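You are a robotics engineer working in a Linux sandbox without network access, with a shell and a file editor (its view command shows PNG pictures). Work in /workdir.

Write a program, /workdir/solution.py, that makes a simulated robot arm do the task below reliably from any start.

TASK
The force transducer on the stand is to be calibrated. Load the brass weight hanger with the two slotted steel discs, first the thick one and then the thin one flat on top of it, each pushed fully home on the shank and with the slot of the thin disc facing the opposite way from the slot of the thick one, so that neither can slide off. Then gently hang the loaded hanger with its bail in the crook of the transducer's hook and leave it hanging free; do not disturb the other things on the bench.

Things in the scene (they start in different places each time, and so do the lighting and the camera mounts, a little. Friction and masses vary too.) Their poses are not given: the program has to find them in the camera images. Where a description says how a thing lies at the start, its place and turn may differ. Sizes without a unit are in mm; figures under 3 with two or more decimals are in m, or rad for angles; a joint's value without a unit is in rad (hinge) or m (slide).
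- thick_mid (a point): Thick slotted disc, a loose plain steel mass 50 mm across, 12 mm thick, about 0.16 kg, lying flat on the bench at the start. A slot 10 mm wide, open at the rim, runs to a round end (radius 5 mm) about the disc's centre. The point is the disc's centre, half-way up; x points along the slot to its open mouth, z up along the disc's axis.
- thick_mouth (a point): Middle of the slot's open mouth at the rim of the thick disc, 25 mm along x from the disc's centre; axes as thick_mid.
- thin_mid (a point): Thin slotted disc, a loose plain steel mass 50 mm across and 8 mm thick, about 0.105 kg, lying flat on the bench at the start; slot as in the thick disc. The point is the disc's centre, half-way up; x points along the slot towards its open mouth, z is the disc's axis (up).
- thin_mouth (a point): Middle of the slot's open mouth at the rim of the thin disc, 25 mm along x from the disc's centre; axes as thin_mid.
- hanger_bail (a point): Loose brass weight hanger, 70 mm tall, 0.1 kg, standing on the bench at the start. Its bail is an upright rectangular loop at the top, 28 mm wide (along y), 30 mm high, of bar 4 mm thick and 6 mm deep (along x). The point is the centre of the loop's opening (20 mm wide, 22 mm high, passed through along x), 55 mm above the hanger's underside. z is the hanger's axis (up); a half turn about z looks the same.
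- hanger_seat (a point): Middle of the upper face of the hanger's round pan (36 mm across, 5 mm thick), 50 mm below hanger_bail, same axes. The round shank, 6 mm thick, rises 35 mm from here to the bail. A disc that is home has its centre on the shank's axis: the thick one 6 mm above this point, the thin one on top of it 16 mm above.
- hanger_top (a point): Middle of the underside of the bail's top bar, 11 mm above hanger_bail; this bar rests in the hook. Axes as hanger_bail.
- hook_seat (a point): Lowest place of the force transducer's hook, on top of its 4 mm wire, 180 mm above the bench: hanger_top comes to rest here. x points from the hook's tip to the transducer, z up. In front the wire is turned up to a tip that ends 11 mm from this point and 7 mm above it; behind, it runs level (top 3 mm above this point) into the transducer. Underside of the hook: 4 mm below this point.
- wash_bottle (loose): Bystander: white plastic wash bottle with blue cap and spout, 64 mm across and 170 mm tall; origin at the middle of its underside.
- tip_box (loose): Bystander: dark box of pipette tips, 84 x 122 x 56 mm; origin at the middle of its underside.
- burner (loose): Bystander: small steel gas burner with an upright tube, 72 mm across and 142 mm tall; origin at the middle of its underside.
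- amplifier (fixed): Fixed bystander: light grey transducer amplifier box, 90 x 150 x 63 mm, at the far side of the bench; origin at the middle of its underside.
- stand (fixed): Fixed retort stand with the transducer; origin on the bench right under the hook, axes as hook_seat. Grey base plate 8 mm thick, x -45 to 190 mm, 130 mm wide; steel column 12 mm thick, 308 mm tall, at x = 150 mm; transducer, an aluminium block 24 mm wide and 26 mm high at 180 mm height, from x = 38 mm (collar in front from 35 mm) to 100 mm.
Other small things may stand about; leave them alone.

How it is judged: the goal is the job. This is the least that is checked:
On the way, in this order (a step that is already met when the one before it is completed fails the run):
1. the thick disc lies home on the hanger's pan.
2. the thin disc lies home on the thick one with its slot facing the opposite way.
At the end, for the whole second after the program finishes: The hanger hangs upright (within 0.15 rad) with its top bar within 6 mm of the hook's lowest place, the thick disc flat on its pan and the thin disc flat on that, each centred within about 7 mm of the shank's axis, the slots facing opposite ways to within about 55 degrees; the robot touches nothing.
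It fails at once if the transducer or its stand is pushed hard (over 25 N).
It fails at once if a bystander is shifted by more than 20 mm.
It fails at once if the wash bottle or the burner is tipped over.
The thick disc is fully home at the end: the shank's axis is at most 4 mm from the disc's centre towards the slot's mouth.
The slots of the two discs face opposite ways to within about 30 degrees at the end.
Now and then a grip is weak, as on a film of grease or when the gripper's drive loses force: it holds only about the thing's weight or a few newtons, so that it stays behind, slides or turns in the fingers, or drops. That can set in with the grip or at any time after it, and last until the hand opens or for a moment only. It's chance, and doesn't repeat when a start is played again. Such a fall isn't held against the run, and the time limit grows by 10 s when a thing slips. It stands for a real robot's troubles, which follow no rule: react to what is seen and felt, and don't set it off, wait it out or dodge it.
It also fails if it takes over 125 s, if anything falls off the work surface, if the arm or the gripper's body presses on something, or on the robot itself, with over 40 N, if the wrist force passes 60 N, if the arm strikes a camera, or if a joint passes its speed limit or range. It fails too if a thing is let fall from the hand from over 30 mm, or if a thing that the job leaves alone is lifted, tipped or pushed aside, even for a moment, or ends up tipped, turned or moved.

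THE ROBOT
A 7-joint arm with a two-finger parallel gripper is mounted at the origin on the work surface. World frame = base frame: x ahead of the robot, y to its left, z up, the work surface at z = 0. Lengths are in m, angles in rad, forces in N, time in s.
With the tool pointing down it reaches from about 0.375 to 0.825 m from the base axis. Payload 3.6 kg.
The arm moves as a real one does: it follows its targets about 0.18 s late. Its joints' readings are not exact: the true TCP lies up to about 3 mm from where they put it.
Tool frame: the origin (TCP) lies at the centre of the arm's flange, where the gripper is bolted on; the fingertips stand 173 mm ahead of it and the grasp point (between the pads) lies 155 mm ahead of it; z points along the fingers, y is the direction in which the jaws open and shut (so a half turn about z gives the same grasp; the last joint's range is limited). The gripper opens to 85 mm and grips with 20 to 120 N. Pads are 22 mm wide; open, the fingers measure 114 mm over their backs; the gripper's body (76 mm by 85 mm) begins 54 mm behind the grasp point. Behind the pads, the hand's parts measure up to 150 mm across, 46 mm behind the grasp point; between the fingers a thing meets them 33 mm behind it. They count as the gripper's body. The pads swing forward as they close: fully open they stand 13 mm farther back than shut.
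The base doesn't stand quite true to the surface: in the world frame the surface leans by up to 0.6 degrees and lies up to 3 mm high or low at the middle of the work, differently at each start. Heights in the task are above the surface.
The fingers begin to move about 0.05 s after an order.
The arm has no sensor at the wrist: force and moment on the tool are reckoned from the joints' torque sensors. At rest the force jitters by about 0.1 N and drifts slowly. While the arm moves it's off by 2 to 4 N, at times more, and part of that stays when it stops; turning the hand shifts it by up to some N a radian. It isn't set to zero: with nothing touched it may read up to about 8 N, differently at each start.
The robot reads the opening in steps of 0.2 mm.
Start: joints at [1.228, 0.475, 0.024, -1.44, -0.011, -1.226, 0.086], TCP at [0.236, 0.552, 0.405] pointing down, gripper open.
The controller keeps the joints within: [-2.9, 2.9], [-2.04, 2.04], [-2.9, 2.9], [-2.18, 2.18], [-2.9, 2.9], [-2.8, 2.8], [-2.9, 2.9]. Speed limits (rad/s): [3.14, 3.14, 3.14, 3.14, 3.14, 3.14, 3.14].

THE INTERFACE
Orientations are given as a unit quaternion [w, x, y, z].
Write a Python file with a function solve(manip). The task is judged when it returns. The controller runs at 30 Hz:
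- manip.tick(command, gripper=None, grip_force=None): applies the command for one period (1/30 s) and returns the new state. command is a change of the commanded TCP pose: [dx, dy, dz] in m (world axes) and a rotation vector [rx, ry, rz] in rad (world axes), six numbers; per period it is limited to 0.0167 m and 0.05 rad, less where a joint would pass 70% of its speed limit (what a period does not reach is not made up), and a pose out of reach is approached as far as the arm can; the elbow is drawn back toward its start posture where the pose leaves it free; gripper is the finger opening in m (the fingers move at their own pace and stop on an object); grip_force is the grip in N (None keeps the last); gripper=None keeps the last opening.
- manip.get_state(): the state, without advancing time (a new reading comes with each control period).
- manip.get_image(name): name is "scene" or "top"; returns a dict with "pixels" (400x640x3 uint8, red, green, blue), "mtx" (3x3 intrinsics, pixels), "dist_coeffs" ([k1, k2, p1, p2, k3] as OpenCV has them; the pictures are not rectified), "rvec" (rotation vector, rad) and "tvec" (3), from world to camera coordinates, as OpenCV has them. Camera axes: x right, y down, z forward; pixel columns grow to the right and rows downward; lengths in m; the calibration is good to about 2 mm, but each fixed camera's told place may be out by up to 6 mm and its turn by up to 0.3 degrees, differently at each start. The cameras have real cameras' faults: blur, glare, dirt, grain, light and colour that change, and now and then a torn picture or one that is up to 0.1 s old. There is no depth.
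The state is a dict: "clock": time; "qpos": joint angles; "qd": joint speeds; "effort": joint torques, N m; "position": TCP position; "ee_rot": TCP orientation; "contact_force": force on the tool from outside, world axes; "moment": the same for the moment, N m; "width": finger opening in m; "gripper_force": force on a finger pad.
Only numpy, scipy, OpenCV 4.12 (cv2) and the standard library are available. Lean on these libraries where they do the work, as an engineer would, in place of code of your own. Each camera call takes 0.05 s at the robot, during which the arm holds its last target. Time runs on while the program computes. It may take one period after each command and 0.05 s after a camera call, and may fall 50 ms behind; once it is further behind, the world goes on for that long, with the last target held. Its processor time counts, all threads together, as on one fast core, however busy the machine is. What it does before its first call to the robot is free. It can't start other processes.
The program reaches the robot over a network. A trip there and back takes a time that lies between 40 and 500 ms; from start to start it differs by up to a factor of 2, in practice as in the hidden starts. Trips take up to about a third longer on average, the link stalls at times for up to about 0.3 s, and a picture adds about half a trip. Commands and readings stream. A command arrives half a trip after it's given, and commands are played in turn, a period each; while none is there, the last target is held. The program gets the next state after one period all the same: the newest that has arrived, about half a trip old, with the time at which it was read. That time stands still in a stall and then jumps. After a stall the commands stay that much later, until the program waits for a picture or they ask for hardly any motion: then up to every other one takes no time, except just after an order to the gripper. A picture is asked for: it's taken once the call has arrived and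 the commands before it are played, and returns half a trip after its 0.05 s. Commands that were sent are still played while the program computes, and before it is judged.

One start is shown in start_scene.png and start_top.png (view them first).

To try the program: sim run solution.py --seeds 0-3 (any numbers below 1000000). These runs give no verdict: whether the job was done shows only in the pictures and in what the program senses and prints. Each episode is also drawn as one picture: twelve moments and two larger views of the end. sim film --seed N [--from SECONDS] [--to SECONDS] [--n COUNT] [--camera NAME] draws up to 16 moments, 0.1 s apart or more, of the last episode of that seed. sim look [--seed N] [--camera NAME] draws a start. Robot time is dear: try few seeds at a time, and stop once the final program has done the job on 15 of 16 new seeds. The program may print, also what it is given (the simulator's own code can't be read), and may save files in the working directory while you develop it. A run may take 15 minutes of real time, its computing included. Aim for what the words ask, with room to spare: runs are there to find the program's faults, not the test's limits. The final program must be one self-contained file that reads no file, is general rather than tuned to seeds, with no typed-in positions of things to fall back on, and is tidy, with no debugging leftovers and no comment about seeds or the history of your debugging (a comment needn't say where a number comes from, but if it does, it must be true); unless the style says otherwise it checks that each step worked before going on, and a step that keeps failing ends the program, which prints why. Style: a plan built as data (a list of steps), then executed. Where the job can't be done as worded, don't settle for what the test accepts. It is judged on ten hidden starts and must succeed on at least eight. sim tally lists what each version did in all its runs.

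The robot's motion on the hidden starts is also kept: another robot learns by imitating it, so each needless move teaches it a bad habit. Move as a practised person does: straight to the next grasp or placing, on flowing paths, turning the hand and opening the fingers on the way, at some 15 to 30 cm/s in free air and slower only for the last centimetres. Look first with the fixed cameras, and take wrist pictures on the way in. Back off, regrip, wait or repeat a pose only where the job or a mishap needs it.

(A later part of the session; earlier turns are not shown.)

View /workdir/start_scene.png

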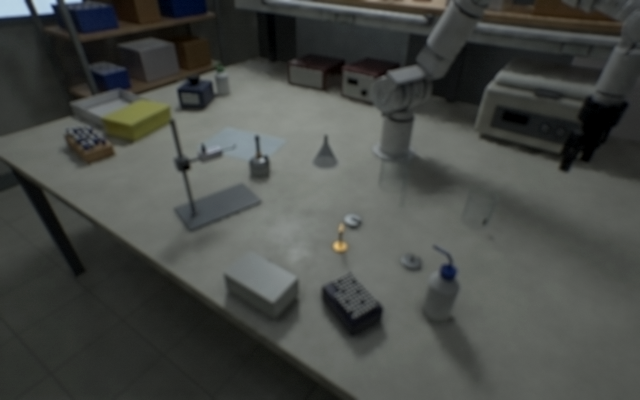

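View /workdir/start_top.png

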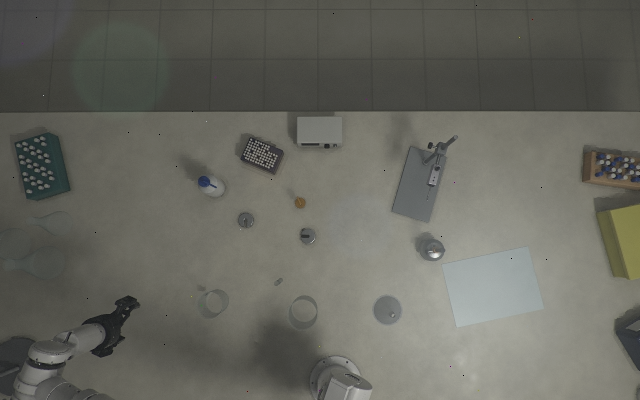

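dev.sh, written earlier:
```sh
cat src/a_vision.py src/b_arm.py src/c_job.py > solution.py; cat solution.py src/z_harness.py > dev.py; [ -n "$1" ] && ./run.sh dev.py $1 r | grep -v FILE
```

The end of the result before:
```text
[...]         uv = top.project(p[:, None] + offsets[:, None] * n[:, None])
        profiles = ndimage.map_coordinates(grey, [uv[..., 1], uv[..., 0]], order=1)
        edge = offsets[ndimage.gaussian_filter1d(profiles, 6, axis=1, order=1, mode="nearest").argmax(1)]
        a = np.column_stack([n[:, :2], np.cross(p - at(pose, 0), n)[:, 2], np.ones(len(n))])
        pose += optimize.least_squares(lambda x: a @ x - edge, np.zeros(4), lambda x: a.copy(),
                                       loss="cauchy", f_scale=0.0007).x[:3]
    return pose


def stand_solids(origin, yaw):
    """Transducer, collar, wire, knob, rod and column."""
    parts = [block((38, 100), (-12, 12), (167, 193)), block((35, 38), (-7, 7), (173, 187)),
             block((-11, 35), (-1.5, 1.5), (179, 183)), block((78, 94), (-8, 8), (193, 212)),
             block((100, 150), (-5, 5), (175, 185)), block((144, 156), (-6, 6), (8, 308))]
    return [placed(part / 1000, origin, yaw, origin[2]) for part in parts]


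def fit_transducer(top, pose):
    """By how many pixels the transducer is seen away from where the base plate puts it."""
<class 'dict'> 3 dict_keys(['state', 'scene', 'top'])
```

```bash
cd /workdir && cat > t8.py <<'E'
from solution import *
import pickle
class Fake:
    def __init__(s,d):s.d={k:list(v) if k!='state' else v for k,v in d.items()}
    def get_state(s):return s.d['state']
    def get_image(s,c):return s.d[c].pop(0)
U=[]
for s in range(28):
    j=Job(Fake(pickle.load(open(f'data/s{s}.pkl','rb'))));j.look();top=j.survey.photos['top']
    plan,grid=top.plan_view((.15,.85,-.45,.5),0)
    g=blurred(np.log(plan.mean(2)+1),.8)
    d=cv2.morphologyEx(g,cv2.MORPH_BLACKHAT,round_kernel(7))
    im=cv2.cvtColor((d*1000).clip(0,255).astype(np.uint8)[::-1,::-1],cv2.COLOR_GRAY2BGR).copy();cv2.putText(im,str(s),(2,20),0,.7,(0,0,255),2)
    U.append(im);print(s,top.eye.round(2),j.where(j.thick)[:2].round(3),j.where(j.thin)[:2].round(3),j.where(j.hanger)[:2].round(3),j.where(j.stand)[:2].round(3))
cv2.imwrite('pics/b.png',np.vstack([np.hstack(U[i:i+4]) for i in range(0,28,4)]))
d=pickle.load(open('data/s13.pkl','rb'));t=Photo(d['top'][:3]);sc=Photo(d['scene'])
f=lambda c:cv2.resize(((c-np.median(c))*3+128).clip(0,255).astype(np.uint8)[...,::-1],None,fx=5,fy=5,interpolation=2)
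cv2.imwrite('pics/a.png',np.vstack([f(t.rgb[250:350,180:420]),f(sc.rgb[120:240,280:520])]))
E
python3 t8.py
```

View /workdir/pics/b.png

View /workdir/pics/a.png

```text
0 [0.44 0.03 1.26] [0.456 0.3  ] [0.531 0.351] [0.505 0.08 ] [ 0.593 -0.211]
1 [0.44 0.05 1.28] [0.592 0.213] [0.396 0.348] [0.463 0.123] [ 0.658 -0.135]
2 [0.43 0.06 1.28] [0.471 0.21 ] [0.593 0.359] [0.565 0.058] [ 0.681 -0.19 ]
3 [0.44 0.05 1.28] [0.532 0.277] [0.517 0.176] [0.513 0.106] [ 0.543 -0.107]
4 [0.43 0.04 1.29] [0.515 0.222] [0.52  0.326] [0.549 0.136] [ 0.565 -0.175]
5 [0.44 0.05 1.27] [0.652 0.17 ] [0.515 0.238] [0.483 0.008] [ 0.637 -0.155]
6 [0.47 0.03 1.28] [0.402 0.309] [0.554 0.329] [ 0.456 -0.117] [ 0.536 -0.228]
7 [0.42 0.03 1.26] [0.464 0.339] [0.361 0.271] [0.584 0.059] [ 0.547 -0.112]
8 [0.46 0.06 1.28] [0.499 0.356] [0.655 0.171] [0.612 0.07 ] [ 0.493 -0.194]
9 [0.44 0.05 1.28] [0.502 0.373] [0.406 0.179] [0.418 0.102] [ 0.652 -0.126]
10 [0.47 0.04 1.29] [0.42 0.29] [0.632 0.201] [0.489 0.055] [ 0.635 -0.231]
11 [0.43 0.05 1.29] [0.363 0.322] [0.601 0.216] [0.506 0.125] [ 0.55  -0.324]
12 [0.44 0.06 1.27] [0.576 0.276] [0.338 0.326] [0.429 0.054] [ 0.594 -0.138]
13 [0.47 0.04 1.29] [0.557 0.383] [0.474 0.258] [ 0.629 -0.027] [ 0.659 -0.182]
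14 [0.45 0.06 1.28] [0.51 0.31] [0.397 0.14 ] [0.587 0.1  ] [ 0.659 -0.167]
15 [0.43 0.05 1.28] [0.405 0.183] [0.552 0.189] [0.634 0.079] [ 0.6   -0.347]
16 [0.44 0.03 1.29] [0.62  0.155] [0.352 0.339] [0.536 0.078] [ 0.499 -0.055]
17 [0.46 0.05 1.27] [0.416 0.23 ] [0.503 0.179] [ 0.557 -0.095] [ 0.675 -0.149]
18 [0.44 0.03 1.28] [0.681 0.144] [0.496 0.179] [ 0.529 -0.011] [ 0.556 -0.179]
19 [0.45 0.04 1.28] [0.573 0.332] [0.339 0.268] [0.541 0.091] [ 0.596 -0.26 ]
20 [0.45 0.08 1.29] [0.653 0.11 ] [0.518 0.127] [ 0.616 -0.003] [ 0.513 -0.223]
21 [0.47 0.07 1.27] [0.486 0.183] [0.661 0.151] [ 0.501 -0.044] [ 0.635 -0.212]
22 [0.43 0.04 1.26] [0.566 0.168] [0.457 0.238] [0.533 0.07 ] [ 0.525 -0.184]
23 [0.44 0.06 1.3 ] [0.379 0.238] [0.496 0.245] [0.486 0.075] [ 0.575 -0.104]
24 [0.44 0.06 1.27] [0.514 0.167] [0.373 0.293] [ 0.608 -0.015] [ 0.53  -0.194]
25 [0.44 0.04 1.29] [0.373 0.196] [0.638 0.222] [ 0.58 -0.05] [ 0.638 -0.298]
26 [0.46 0.07 1.29] [0.501 0.131] [0.488 0.301] [0.418 0.107] [ 0.595 -0.259]
27 [0.43 0.06 1.29] [0.481 0.276] [0.58  0.099] [0.455 0.143] [ 0.606 -0.312]
```

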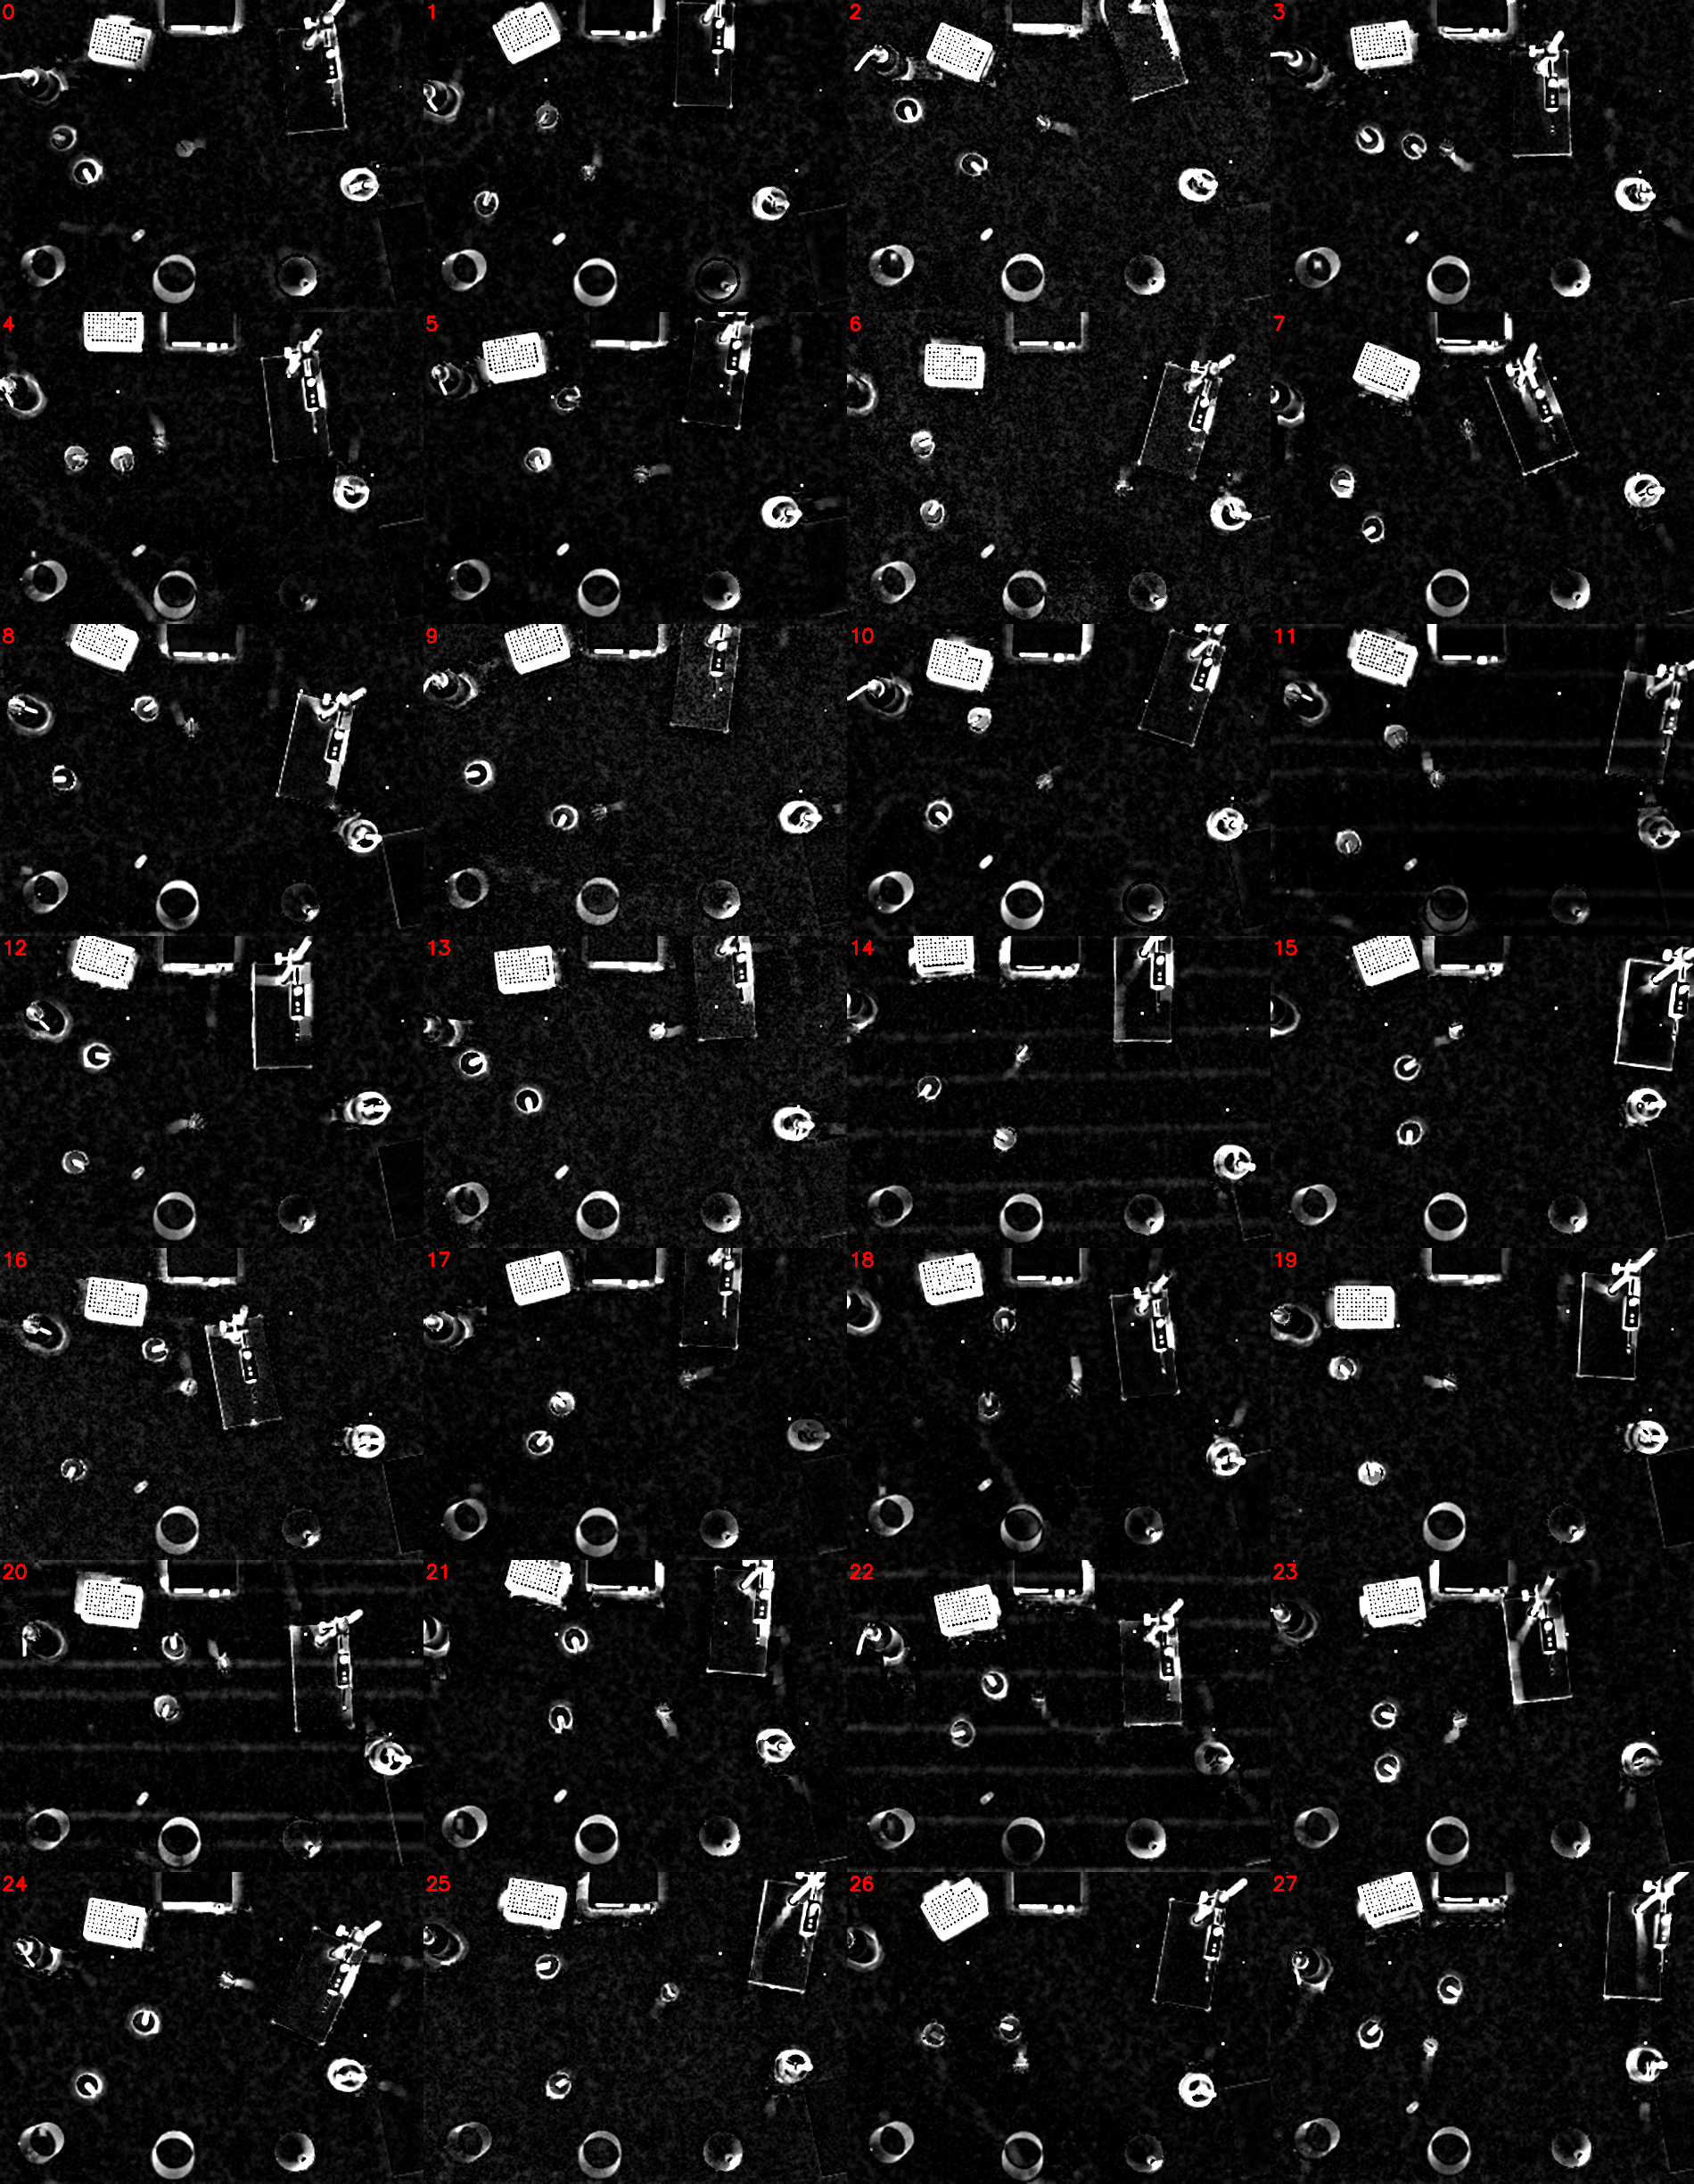

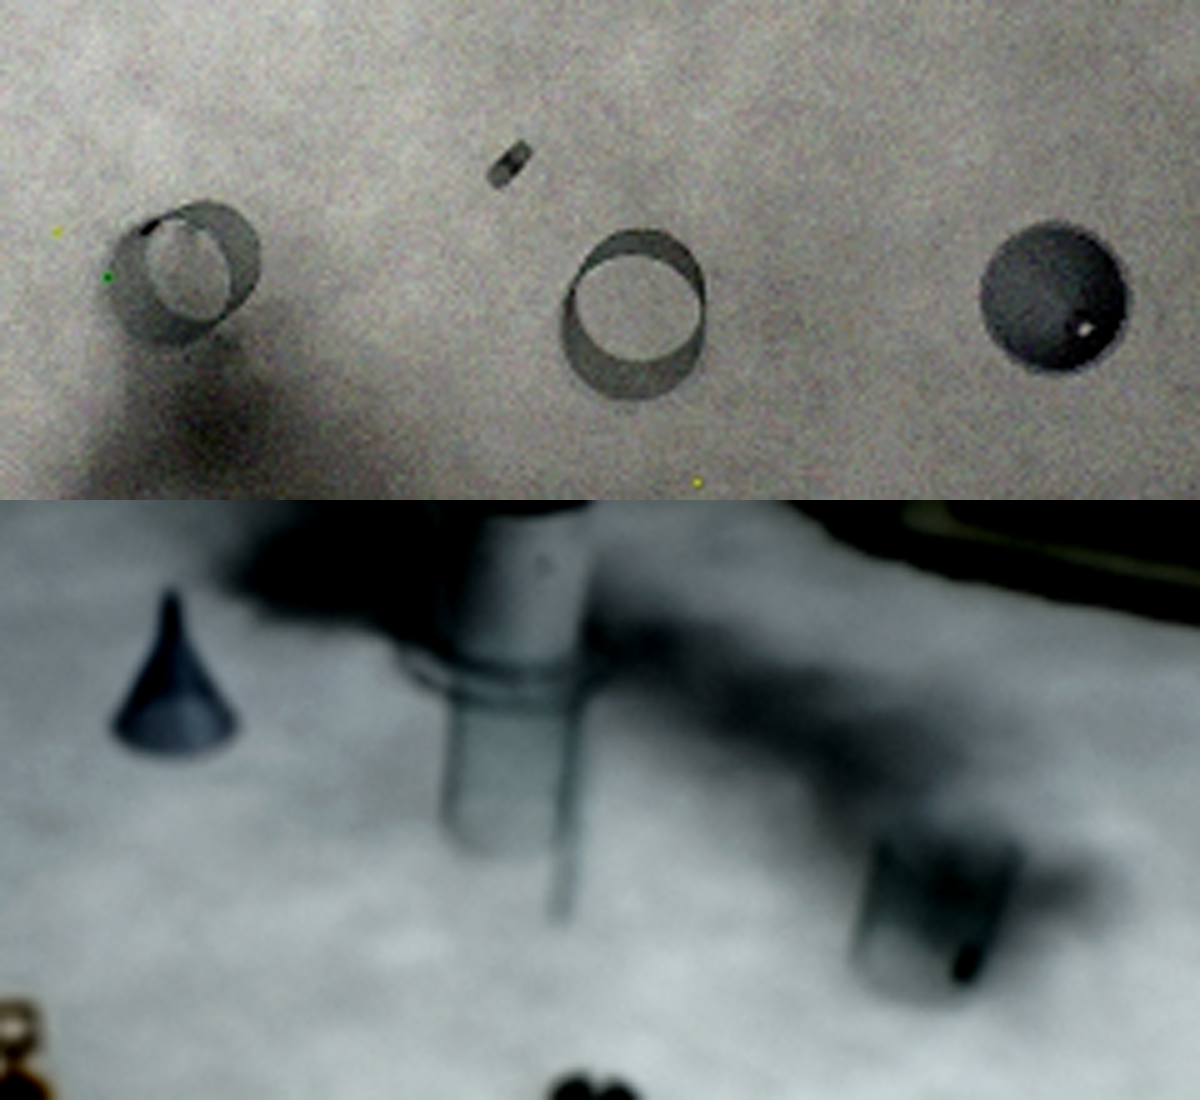

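```bash
cd /workdir && cat > e1.py <<'E'
from ed import *
sub('src/a_vision.py',('''

# ---------------------------------------------------------------- silhouette fits
''','''

def find_clutter(top, known):
    """Whatever else stands about, glassware too, as tall posts; `known` are solids around the things already found."""
    grey = cv2.medianBlur(np.log(top.rgb.mean(2) + 1), 3)
    dark = cv2.morphologyEx(grey, cv2.MORPH_BLACKHAT, round_kernel(4))
    dark -= np.percentile(dark, 30, axis=1, keepdims=True)  # flickering light darkens whole rows
    uv = np.moveaxis(np.indices(grey.shape)[::-1], 0, -1)
    _, blobs, stats, _ = cv2.connectedComponentsWithStats(np.uint8(dark > 0.05 + top.silhouette(uv, known, 1)))
    xy = top.on_plane(uv[(blobs > 0) & (stats[blobs, cv2.CC_STAT_AREA] > 10)], 0)
    cells = np.unique(np.round(xy[(xy[:, 0] > 0.15) & (length(xy) < 0.9) & (abs(xy[:, 1]) < 0.55)] / 0.01), axis=0)
    return [(x, y, 0.006, 0.17) for x, y in 0.01 * cells]


# ---------------------------------------------------------------- silhouette fits
'''),('''        return self.photos[camera].project(self.as_told(camera, point, x))
''','''        return self.photos[camera].project(self.as_told(camera, point, x))

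    def corrected(self, posts):
        """Posts found in the top picture, with that camera's error taken out."""
        posts = np.array(posts)
        feet = np.column_stack([posts[:, :2], self.bench(posts)])
        posts[:, :2] += feet[:, :2] - self.photos["top"].on_plane(self.pixel("top", feet), 0)
        return list(posts)
'''))
sub('src/c_job.py',('''
        survey.saw_hand("top", self''','''
        # The margins take in the known things' shadows.
        known = [cylinder(np.array(p), p[2] + 0.03, 0, p[3]) for p in self.bystanders]
        known += [cylinder(xy, 0.09, 0, 0) for xy in [pan] + rings[:2]]
        known += [placed(block((-0.07, 0.22), (-0.09, 0.09), (0, HOOK_H)), pose, pose[2])]
        self.bystanders += find_clutter(top, known)

        survey.saw_hand("top", self'''),
('''        posts = self.bystanders + [(*placed(at(p, 0), origin, self.stand.yaw)[:2], *p[2:]) for p in stand]
''','''        posts = self.survey.corrected(self.bystanders)
        posts += [(*placed(at(p, 0), origin, self.stand.yaw)[:2], *p[2:]) for p in stand]
'''),('misfit > 1.2:','misfit > 1.3:'))
span('src/b_arm.py','    heights = [0, 0.045','    tried = []','''    bows = [side * bow for bow in (0.02, 0.04, 0.06, 0.08, 0.11) for side in (1, -1)
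            if length(((start + goal) / 2 + side * bow * aside)[:2]) > NEAREST]
    # A load is better carried low around a thing than high over it.
    tiers = [(0, [0]), (0.045, [0]), (0.035, bows if load else []), (0.065, [0]), (0.085, [0]), (0.105, [0]),
             (0.085, bows), (0.135, [0]), (0.17, [0]), (0.21, [0])]
    shapes = [(height, bow) for height, options in tiers for bow in options]
''')
E
cat ed.py; python3 e1.py; bash dev.sh; sed -n '/^def route/,/^def wrist/p' solution.py
cat > t7.py <<'E'
from solution import *
import pickle,sys,glob,time
class Fake:
    def __init__(s,d):s.d={k:list(v) if k!='state' else v for k,v in d.items()}
    def get_state(s):return s.d['state']
    def get_image(s,c):return s.d[c].pop(0)
U=[]
for s in range(28):
    j=Job(Fake(pickle.load(open(f'data/s{s}.pkl','rb'))));t=time.time();j.look();print(len(j.bystanders),round(time.time()-t,2),end=' | ');top=j.survey.photos['top']
    im=cv2.resize(top.rgb[...,::-1].astype(np.uint8),None,fx=3,fy=3,interpolation=2);P=lambda x:np.round((top.project(x)+.5)*3-.5).astype(np.int32)
    for x,y,r,h in j.bystanders:
        if h==.17: cv2.polylines(im,[P(at([x,y]+r*RING,0))],True,(0,0,255),2)
    U.append(cv2.resize(im[300:1020,450:1500],(420,288),interpolation=3))
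cv2.imwrite('pics/b.png',np.vstack([np.hstack(U[i:i+4]) for i in range(0,28,4)]))
E
python3 t7.py
```

View /workdir/pics/b.png

```text
def sub(f,*prs):
    s=open(f).read()
    for a,b in prs:
        assert a in s,a
        s=s.replace(a,b)
    open(f,'w').write(s)
def span(f,a,b,new):
    s=open(f).read();i=s.index(a);j=s.index(b,i) if b else len(s);open(f,'w').write(s[:i]+new+s[j:])
def route(start, goal, openings, posts, load=None, rise=0.02, drop=0.02, overlaps=(0.6, 0.3, 0.1)):
    """The lowest, roundest arch from start to goal that keeps clear of the posts, bowed sideways if need be."""
    posts = np.array(posts)
    nearness = length(posts[:, None, :2] - np.linspace(start[:2], goal[:2], 12)).min(1)
    posts = posts[nearness <= max(0.16, nearness.min())]
    ends = [clearance(pose, opening, posts, load)[0] - 0.002 for pose, opening in zip((start, goal), openings)]
    across = (goal - start) * [1, 1, 0, 1]
    aside = np.r_[unit(heading(across) + np.pi / 2), 0, 0]
    bows = [side * bow for bow in (0.02, 0.04, 0.06, 0.08, 0.11) for side in (1, -1)
            if length(((start + goal) / 2 + side * bow * aside)[:2]) > NEAREST]
    # A load is better carried low around a thing than high over it.
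    tiers = [(0, [0]), (0.045, [0]), (0.035, bows if load else []), (0.065, [0]), (0.085, [0]), (0.105, [0]),
             (0.085, bows), (0.135, [0]), (0.17, [0]), (0.21, [0])]
    shapes = [(height, bow) for height, options in tiers for bow in options]
    tried = []
    for height, bow in shapes:
        level = min(start[2], goal[2]) + height
        leave, arrive = max(start[2] + rise, level), max(goal[2] + drop, level)
        share = profile(max((length(across[:3] + [0, 0, arrive - leave]) + 3 * abs(bow)) / SPEED,
                            abs(across[3]) / TURN_SPEED), SWAY_TIME)
        over = np.outer(share, across + [0, 0, arrive - leave, 0]) + np.outer(np.sin(np.pi * share), bow * aside)
        strokes = [stroke([0, 0, leave - start[2], 0], 0.2), over, stroke([0, 0, goal[2] - arrive, 0], 0.15)]
        for overlap in overlaps:
            path = blend(start, strokes, overlap)
            poses = path[::3]
            gone, left = (length((poses - end) * [1, 1, 0, 0.03]) for end in (start, goal))
            wanted = np.minimum(np.minimum(ends[0] + 0.15 * gone, ends[1] + 0.15 * left), 0.015)
            room = {opening: clearance(poses, opening, posts, load) for opening in set(openings)}
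            spare = np.min(np.where(gone < left, room[openings[0]], room[openings[1]]) - wanted)
            if spare >= 0:
                return path
            tried.append((spare - 0.01 * height, path))
    return max(tried, key=lambda t: t[0])[1]


def wrist_angles(xy, yaw):
319 0.61 | 328 0.62 | 320 0.61 | 328 0.62 | 272 0.61 | 315 0.61 | 322 0.61 | 225 0.61 | 300 0.6 | 317 0.57 | 328 0.57 | 214 0.6 | 278 0.58 | 327 0.54 | 317 0.53 | 304 0.55 | 257 0.6 | 321 0.6 | 324 0.6 | 252 0.58 | 289 0.6 | 337 0.62 | 305 0.59 | 301 0.59 | 352 0.65 | 310 0.59 | 272 0.62 | 337 0.6 |
```

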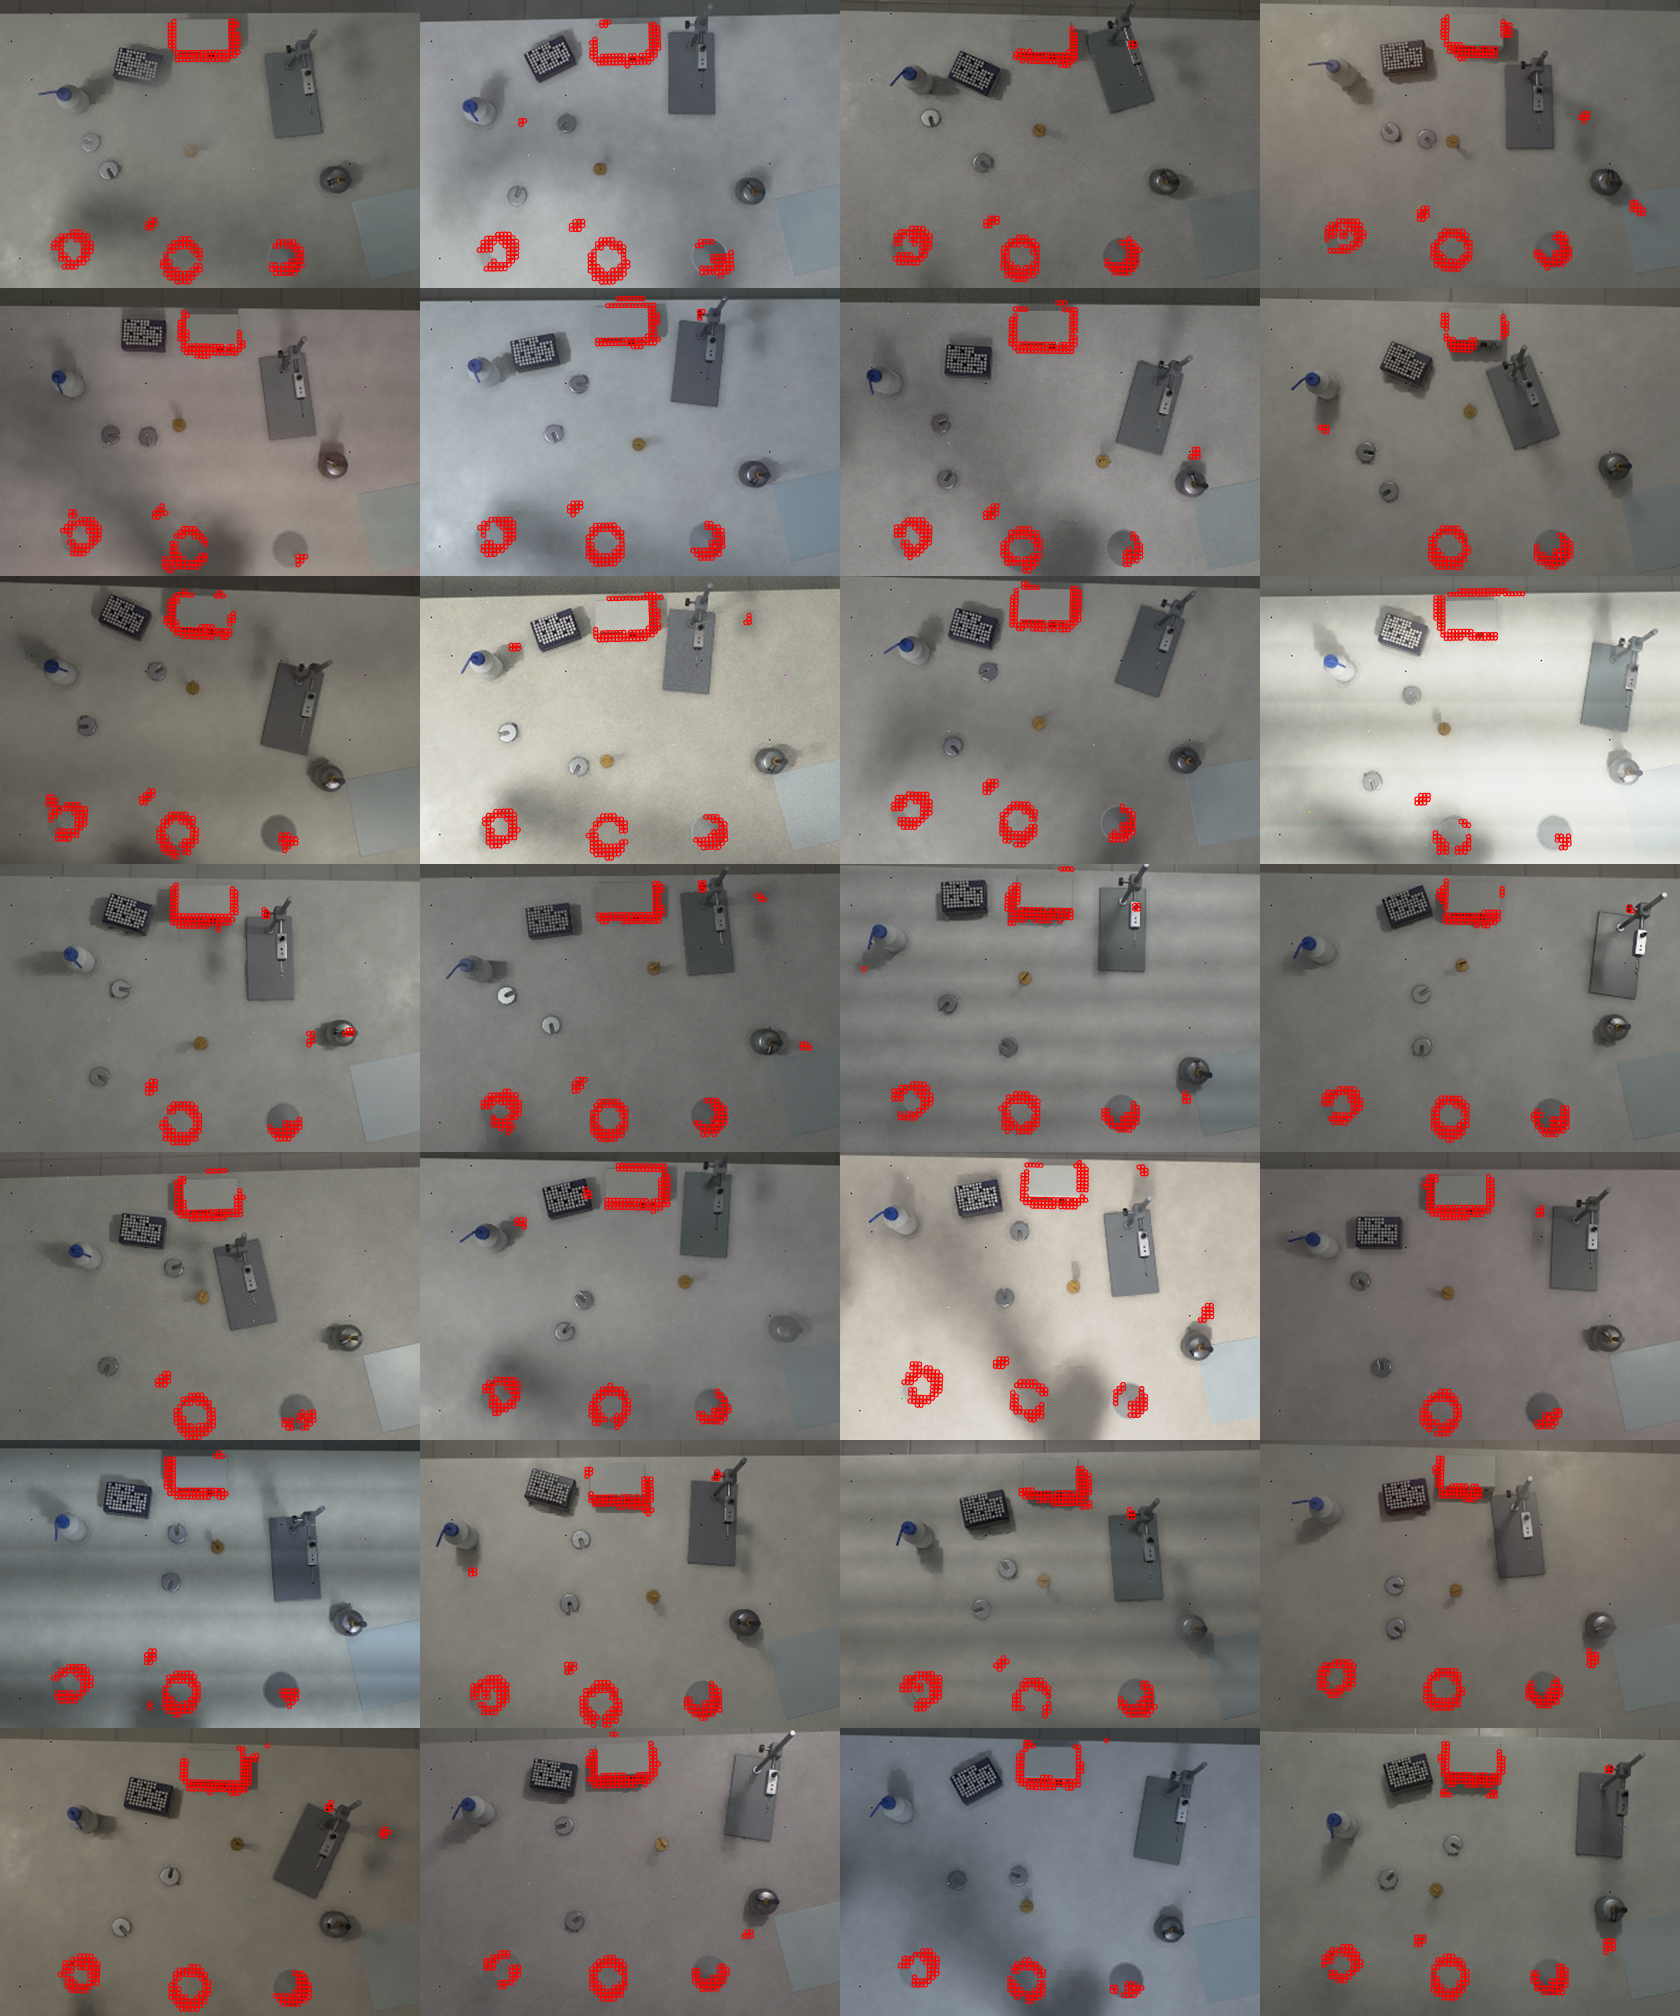

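```bash
cd /workdir && python3 - <<'E'
from ed import *
sub('src/a_vision.py',('''    _, blobs, stats, _ = cv2.connectedComponentsWithStats(np.uint8(dark > 0.05 + top.silhouette(uv, known, 1)))
''','''    dark[top.silhouette(uv, known, 1) > 0] = 0
    _, blobs, stats, _ = cv2.connectedComponentsWithStats(np.uint8(dark > 0.05))
'''))
E
bash dev.sh; cat > dry.py <<'E'
import solution as S
from solution import *
import pickle,sys,time
class Fake:
    def __init__(s,d):s.d={k:list(v) if k!='state' else v for k,v in d.items()}
    def get_state(s):return s.d['state']
    def get_image(s,c):return s.d[c].pop(0)
L=[]
def tick(a,pose=None):
    if pose is not None:a.pose=np.array(pose,float)
    a.state=dict(a.state,position=a.pose[:3].copy(),width=a.held_width or a.opening,gripper_force=40);L.append((a.pose.copy(),a.state['width']))
Arm.tick=tick;Arm.settle=lambda *a,**k:0
def td(a,lowest,speed,force,relief):
    z=(a.pose[2]+lowest)/2+.001;a.tick(np.r_[a.pose[:2],z+relief,a.pose[3]]);return z
Arm.touch_down=td
def grip(a,w,t=0):a.held_width=w;a.opening=w;a.tick()
Arm.grip=grip;Job.sight_hand=lambda s:(0,0);S.spot_shank=lambda *a:(0,0);Job.sight_load=lambda *a:(0,1)
U=[]
for s in range(28):
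    j=Job(Fake(pickle.load(open(f'data/s{s}.pkl','rb'))));j.look();out=[];top=j.survey.photos['top']
    im=cv2.resize(top.rgb[...,::-1].astype(np.uint8),None,fx=3,fy=3,interpolation=2);P=lambda x:np.round((top.project(x)+.5)*3-.5).astype(np.int32)
    for _,_,steps in build_plan(j):
        for f,*a in steps:
            L.clear();t=time.time();f(*a);t=time.time()-t
            if not L:continue
            B=np.array(j.survey.corrected(j.bystanders))
            load={'offer_disc':(DISC_R,TIP_GAP),'offer_hanger':(DISC_R,BAIL_GRIP)}.get(f.__name__)
            c=min(clearance(p,w,B,load)[0] for p,w in L[::2]);Z=[p[2] for p,w in L]
            cv2.polylines(im,[P(at(np.array([p for p,w in L]),0))],False,(0,0,255) if load else (0,255,0),3)
            if f.__name__ in('make_room','pick_disc','offer_disc','offer_hanger') or c<.015: out.append('%s c%.0f h%.0f %.1fs%s'%(f.__name__[:7],c*1e3,(max(Z)-.175)*1e3,len(L)/30,' T%.2f'%t if t>.1 else ''))
    print(s,' | '.join(out))
    U.append(cv2.resize(im[300:1020,450:1500],(420,288),interpolation=3))
cv2.imwrite('pics/b.png',np.vstack([np.hstack(U[i:i+4]) for i in range(0,28,4)]))
E
python3 dry.py
```

View /workdir/pics/b.png

```text
0 pick_di c25 h230 2.7s | offer_d c107 h18 1.7s | pick_di c22 h80 2.3s | offer_d c15 h32 3.2s | offer_h c100 h168 2.3s
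1 pick_di c20 h230 3.2s | offer_d c50 h16 1.7s | pick_di c60 h81 2.2s | offer_d c39 h41 1.8s | offer_h c96 h167 2.3s
2 pick_di c8 h230 3.3s | offer_d c75 h31 1.8s | pick_di c28 h80 2.4s | offer_d c28 h81 3.3s | offer_h c97 h167 2.2s
3 pick_di c32 h230 2.9s | offer_d c47 h31 2.5s | pick_di c122 h78 1.6s | offer_d c111 h41 1.2s | offer_h c86 h165 2.0s
4 pick_di c13 h230 3.0s | offer_d c101 h32 1.7s | pick_di c75 h80 2.9s | offer_d c76 h32 2.5s | offer_h c76 h168 2.3s
5 pick_di c35 h230 3.5s | offer_d c41 h17 1.6s | pick_di c116 h80 2.2s | offer_d c100 h81 3.4s | offer_h c136 h167 1.9s
6 pick_di c17 h230 2.8s | offer_d c20 h82 3.5s | pick_di c58 h40 2.7s | offer_d c57 h26 2.4s | offer_h c70 h167 1.7s
7 pick_di c65 h230 2.6s | offer_d c33 h17 2.0s | pick_di c92 h81 2.5s | offer_d c87 h42 2.1s | offer_h c95 h167 2.4s
8 pick_di c9 h230 2.6s | offer_d c51 h31 2.7s | pick_di c26 h39 2.2s | offer_d c26 h24 2.2s | offer_h c70 h166 2.4s
9 pick_di c38 h230 2.6s | offer_d c54 h102 3.2s | pick_di c84 h80 2.1s | offer_d c84 h81 2.5s | offer_h c102 h166 2.3s
10 pick_di c15 h230 2.8s | offer_d c74 h16 1.8s | make_ro c22 h41 3.2s | pick_di c17 h38 3.0s | offer_d c19 h101 2.6s | offer_h c123 h166 2.3s
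11 pick_di c68 h230 2.4s | offer_d c68 h31 2.0s | pick_di c61 h40 1.5s | offer_d c55 h31 3.2s | offer_h c75 h167 2.8s
12 pick_di c21 h230 3.0s | offer_d c32 h16 1.7s | pick_di c33 h81 2.9s | offer_d c17 h81 4.0s | offer_h c81 h167 2.8s
13 make_ro c25 h230 4.3s | pick_di c14 h39 2.8s | offer_d c21 h32 3.1s | pick_di c74 h79 2.6s | offer_d c32 h26 2.1s | offer_h c83 h167 1.8s
14 pick_di c46 h230 2.8s | offer_d c64 h31 1.9s | pick_di c65 h80 2.0s | offer_d c65 h25 1.5s | offer_h c93 h167 2.2s
15 pick_di c20 h230 3.4s | offer_d c22 h31 3.2s | pick_di c63 h79 2.6s | offer_d c105 h41 2.1s | offer_h c39 h167 2.7s
16 make_ro c18 h230 5.0s | pick_di c27 h20 1.3s | offer_d c28 h15 1.7s | pick_di c41 h80 2.5s | offer_d c31 h79 2.6s | offer_h c125 h165 2.7s
17 pick_di c15 h230 3.2s | offer_d c109 h41 2.2s | pick_di c159 h79 2.4s | offer_d c113 h31 2.7s | offer_h c107 h166 1.6s
18 pick_di c33 h230 3.6s | offer_d c37 h16 1.5s | pick_di c124 h80 2.1s | offer_d c85 h31 2.1s | offer_h c120 h166 1.8s
19 pick_di c29 h230 2.9s | offer_d c29 h17 1.7s | pick_di c93 h82 2.3s | offer_d c93 h26 1.8s | offer_h c106 h168 2.5s
20 pick_di c33 h230 3.6s | offer_d c34 h32 2.7s | pick_di c84 h80 2.1s | offer_d c40 h31 2.0s | offer_h c69 h167 2.6s
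21 pick_di c14 h230 3.1s | offer_d c116 h17 1.6s | pick_di c60 h41 1.9s | offer_d c61 h102 3.6s | offer_h c108 h167 1.9s
22 pick_di c25 h230 3.3s | offer_d c48 h32 2.7s | pick_di c66 h80 2.7s | offer_d c66 h31 2.3s | offer_h c96 h167 2.1s
23 pick_di c11 h230 3.5s | offer_d c77 h32 1.9s | pick_di c124 h80 3.1s | offer_d c120 h32 2.7s | offer_h c163 h167 1.9s
24 pick_di c23 h230 3.2s | offer_d c121 h32 1.9s | pick_di c38 h80 2.8s | offer_d c38 h26 2.3s | offer_h c82 h167 1.9s
25 pick_di c20 h230 3.7s | offer_d c54 h17 2.1s | pick_di c13 h82 2.4s | offer_d c13 h102 2.6s | offer_h c100 h168 2.1s
26 pick_di c15 h230 3.3s | offer_d c53 h80 2.4s | pick_di c104 h79 2.1s | offer_d c131 h24 1.5s | offer_h c100 h166 2.6s
27 pick_di c36 h230 2.9s | offer_d c30 h31 2.0s | pick_di c81 h80 1.8s | offer_d c81 h24 1.3s | offer_h c88 h166 2.9s
```

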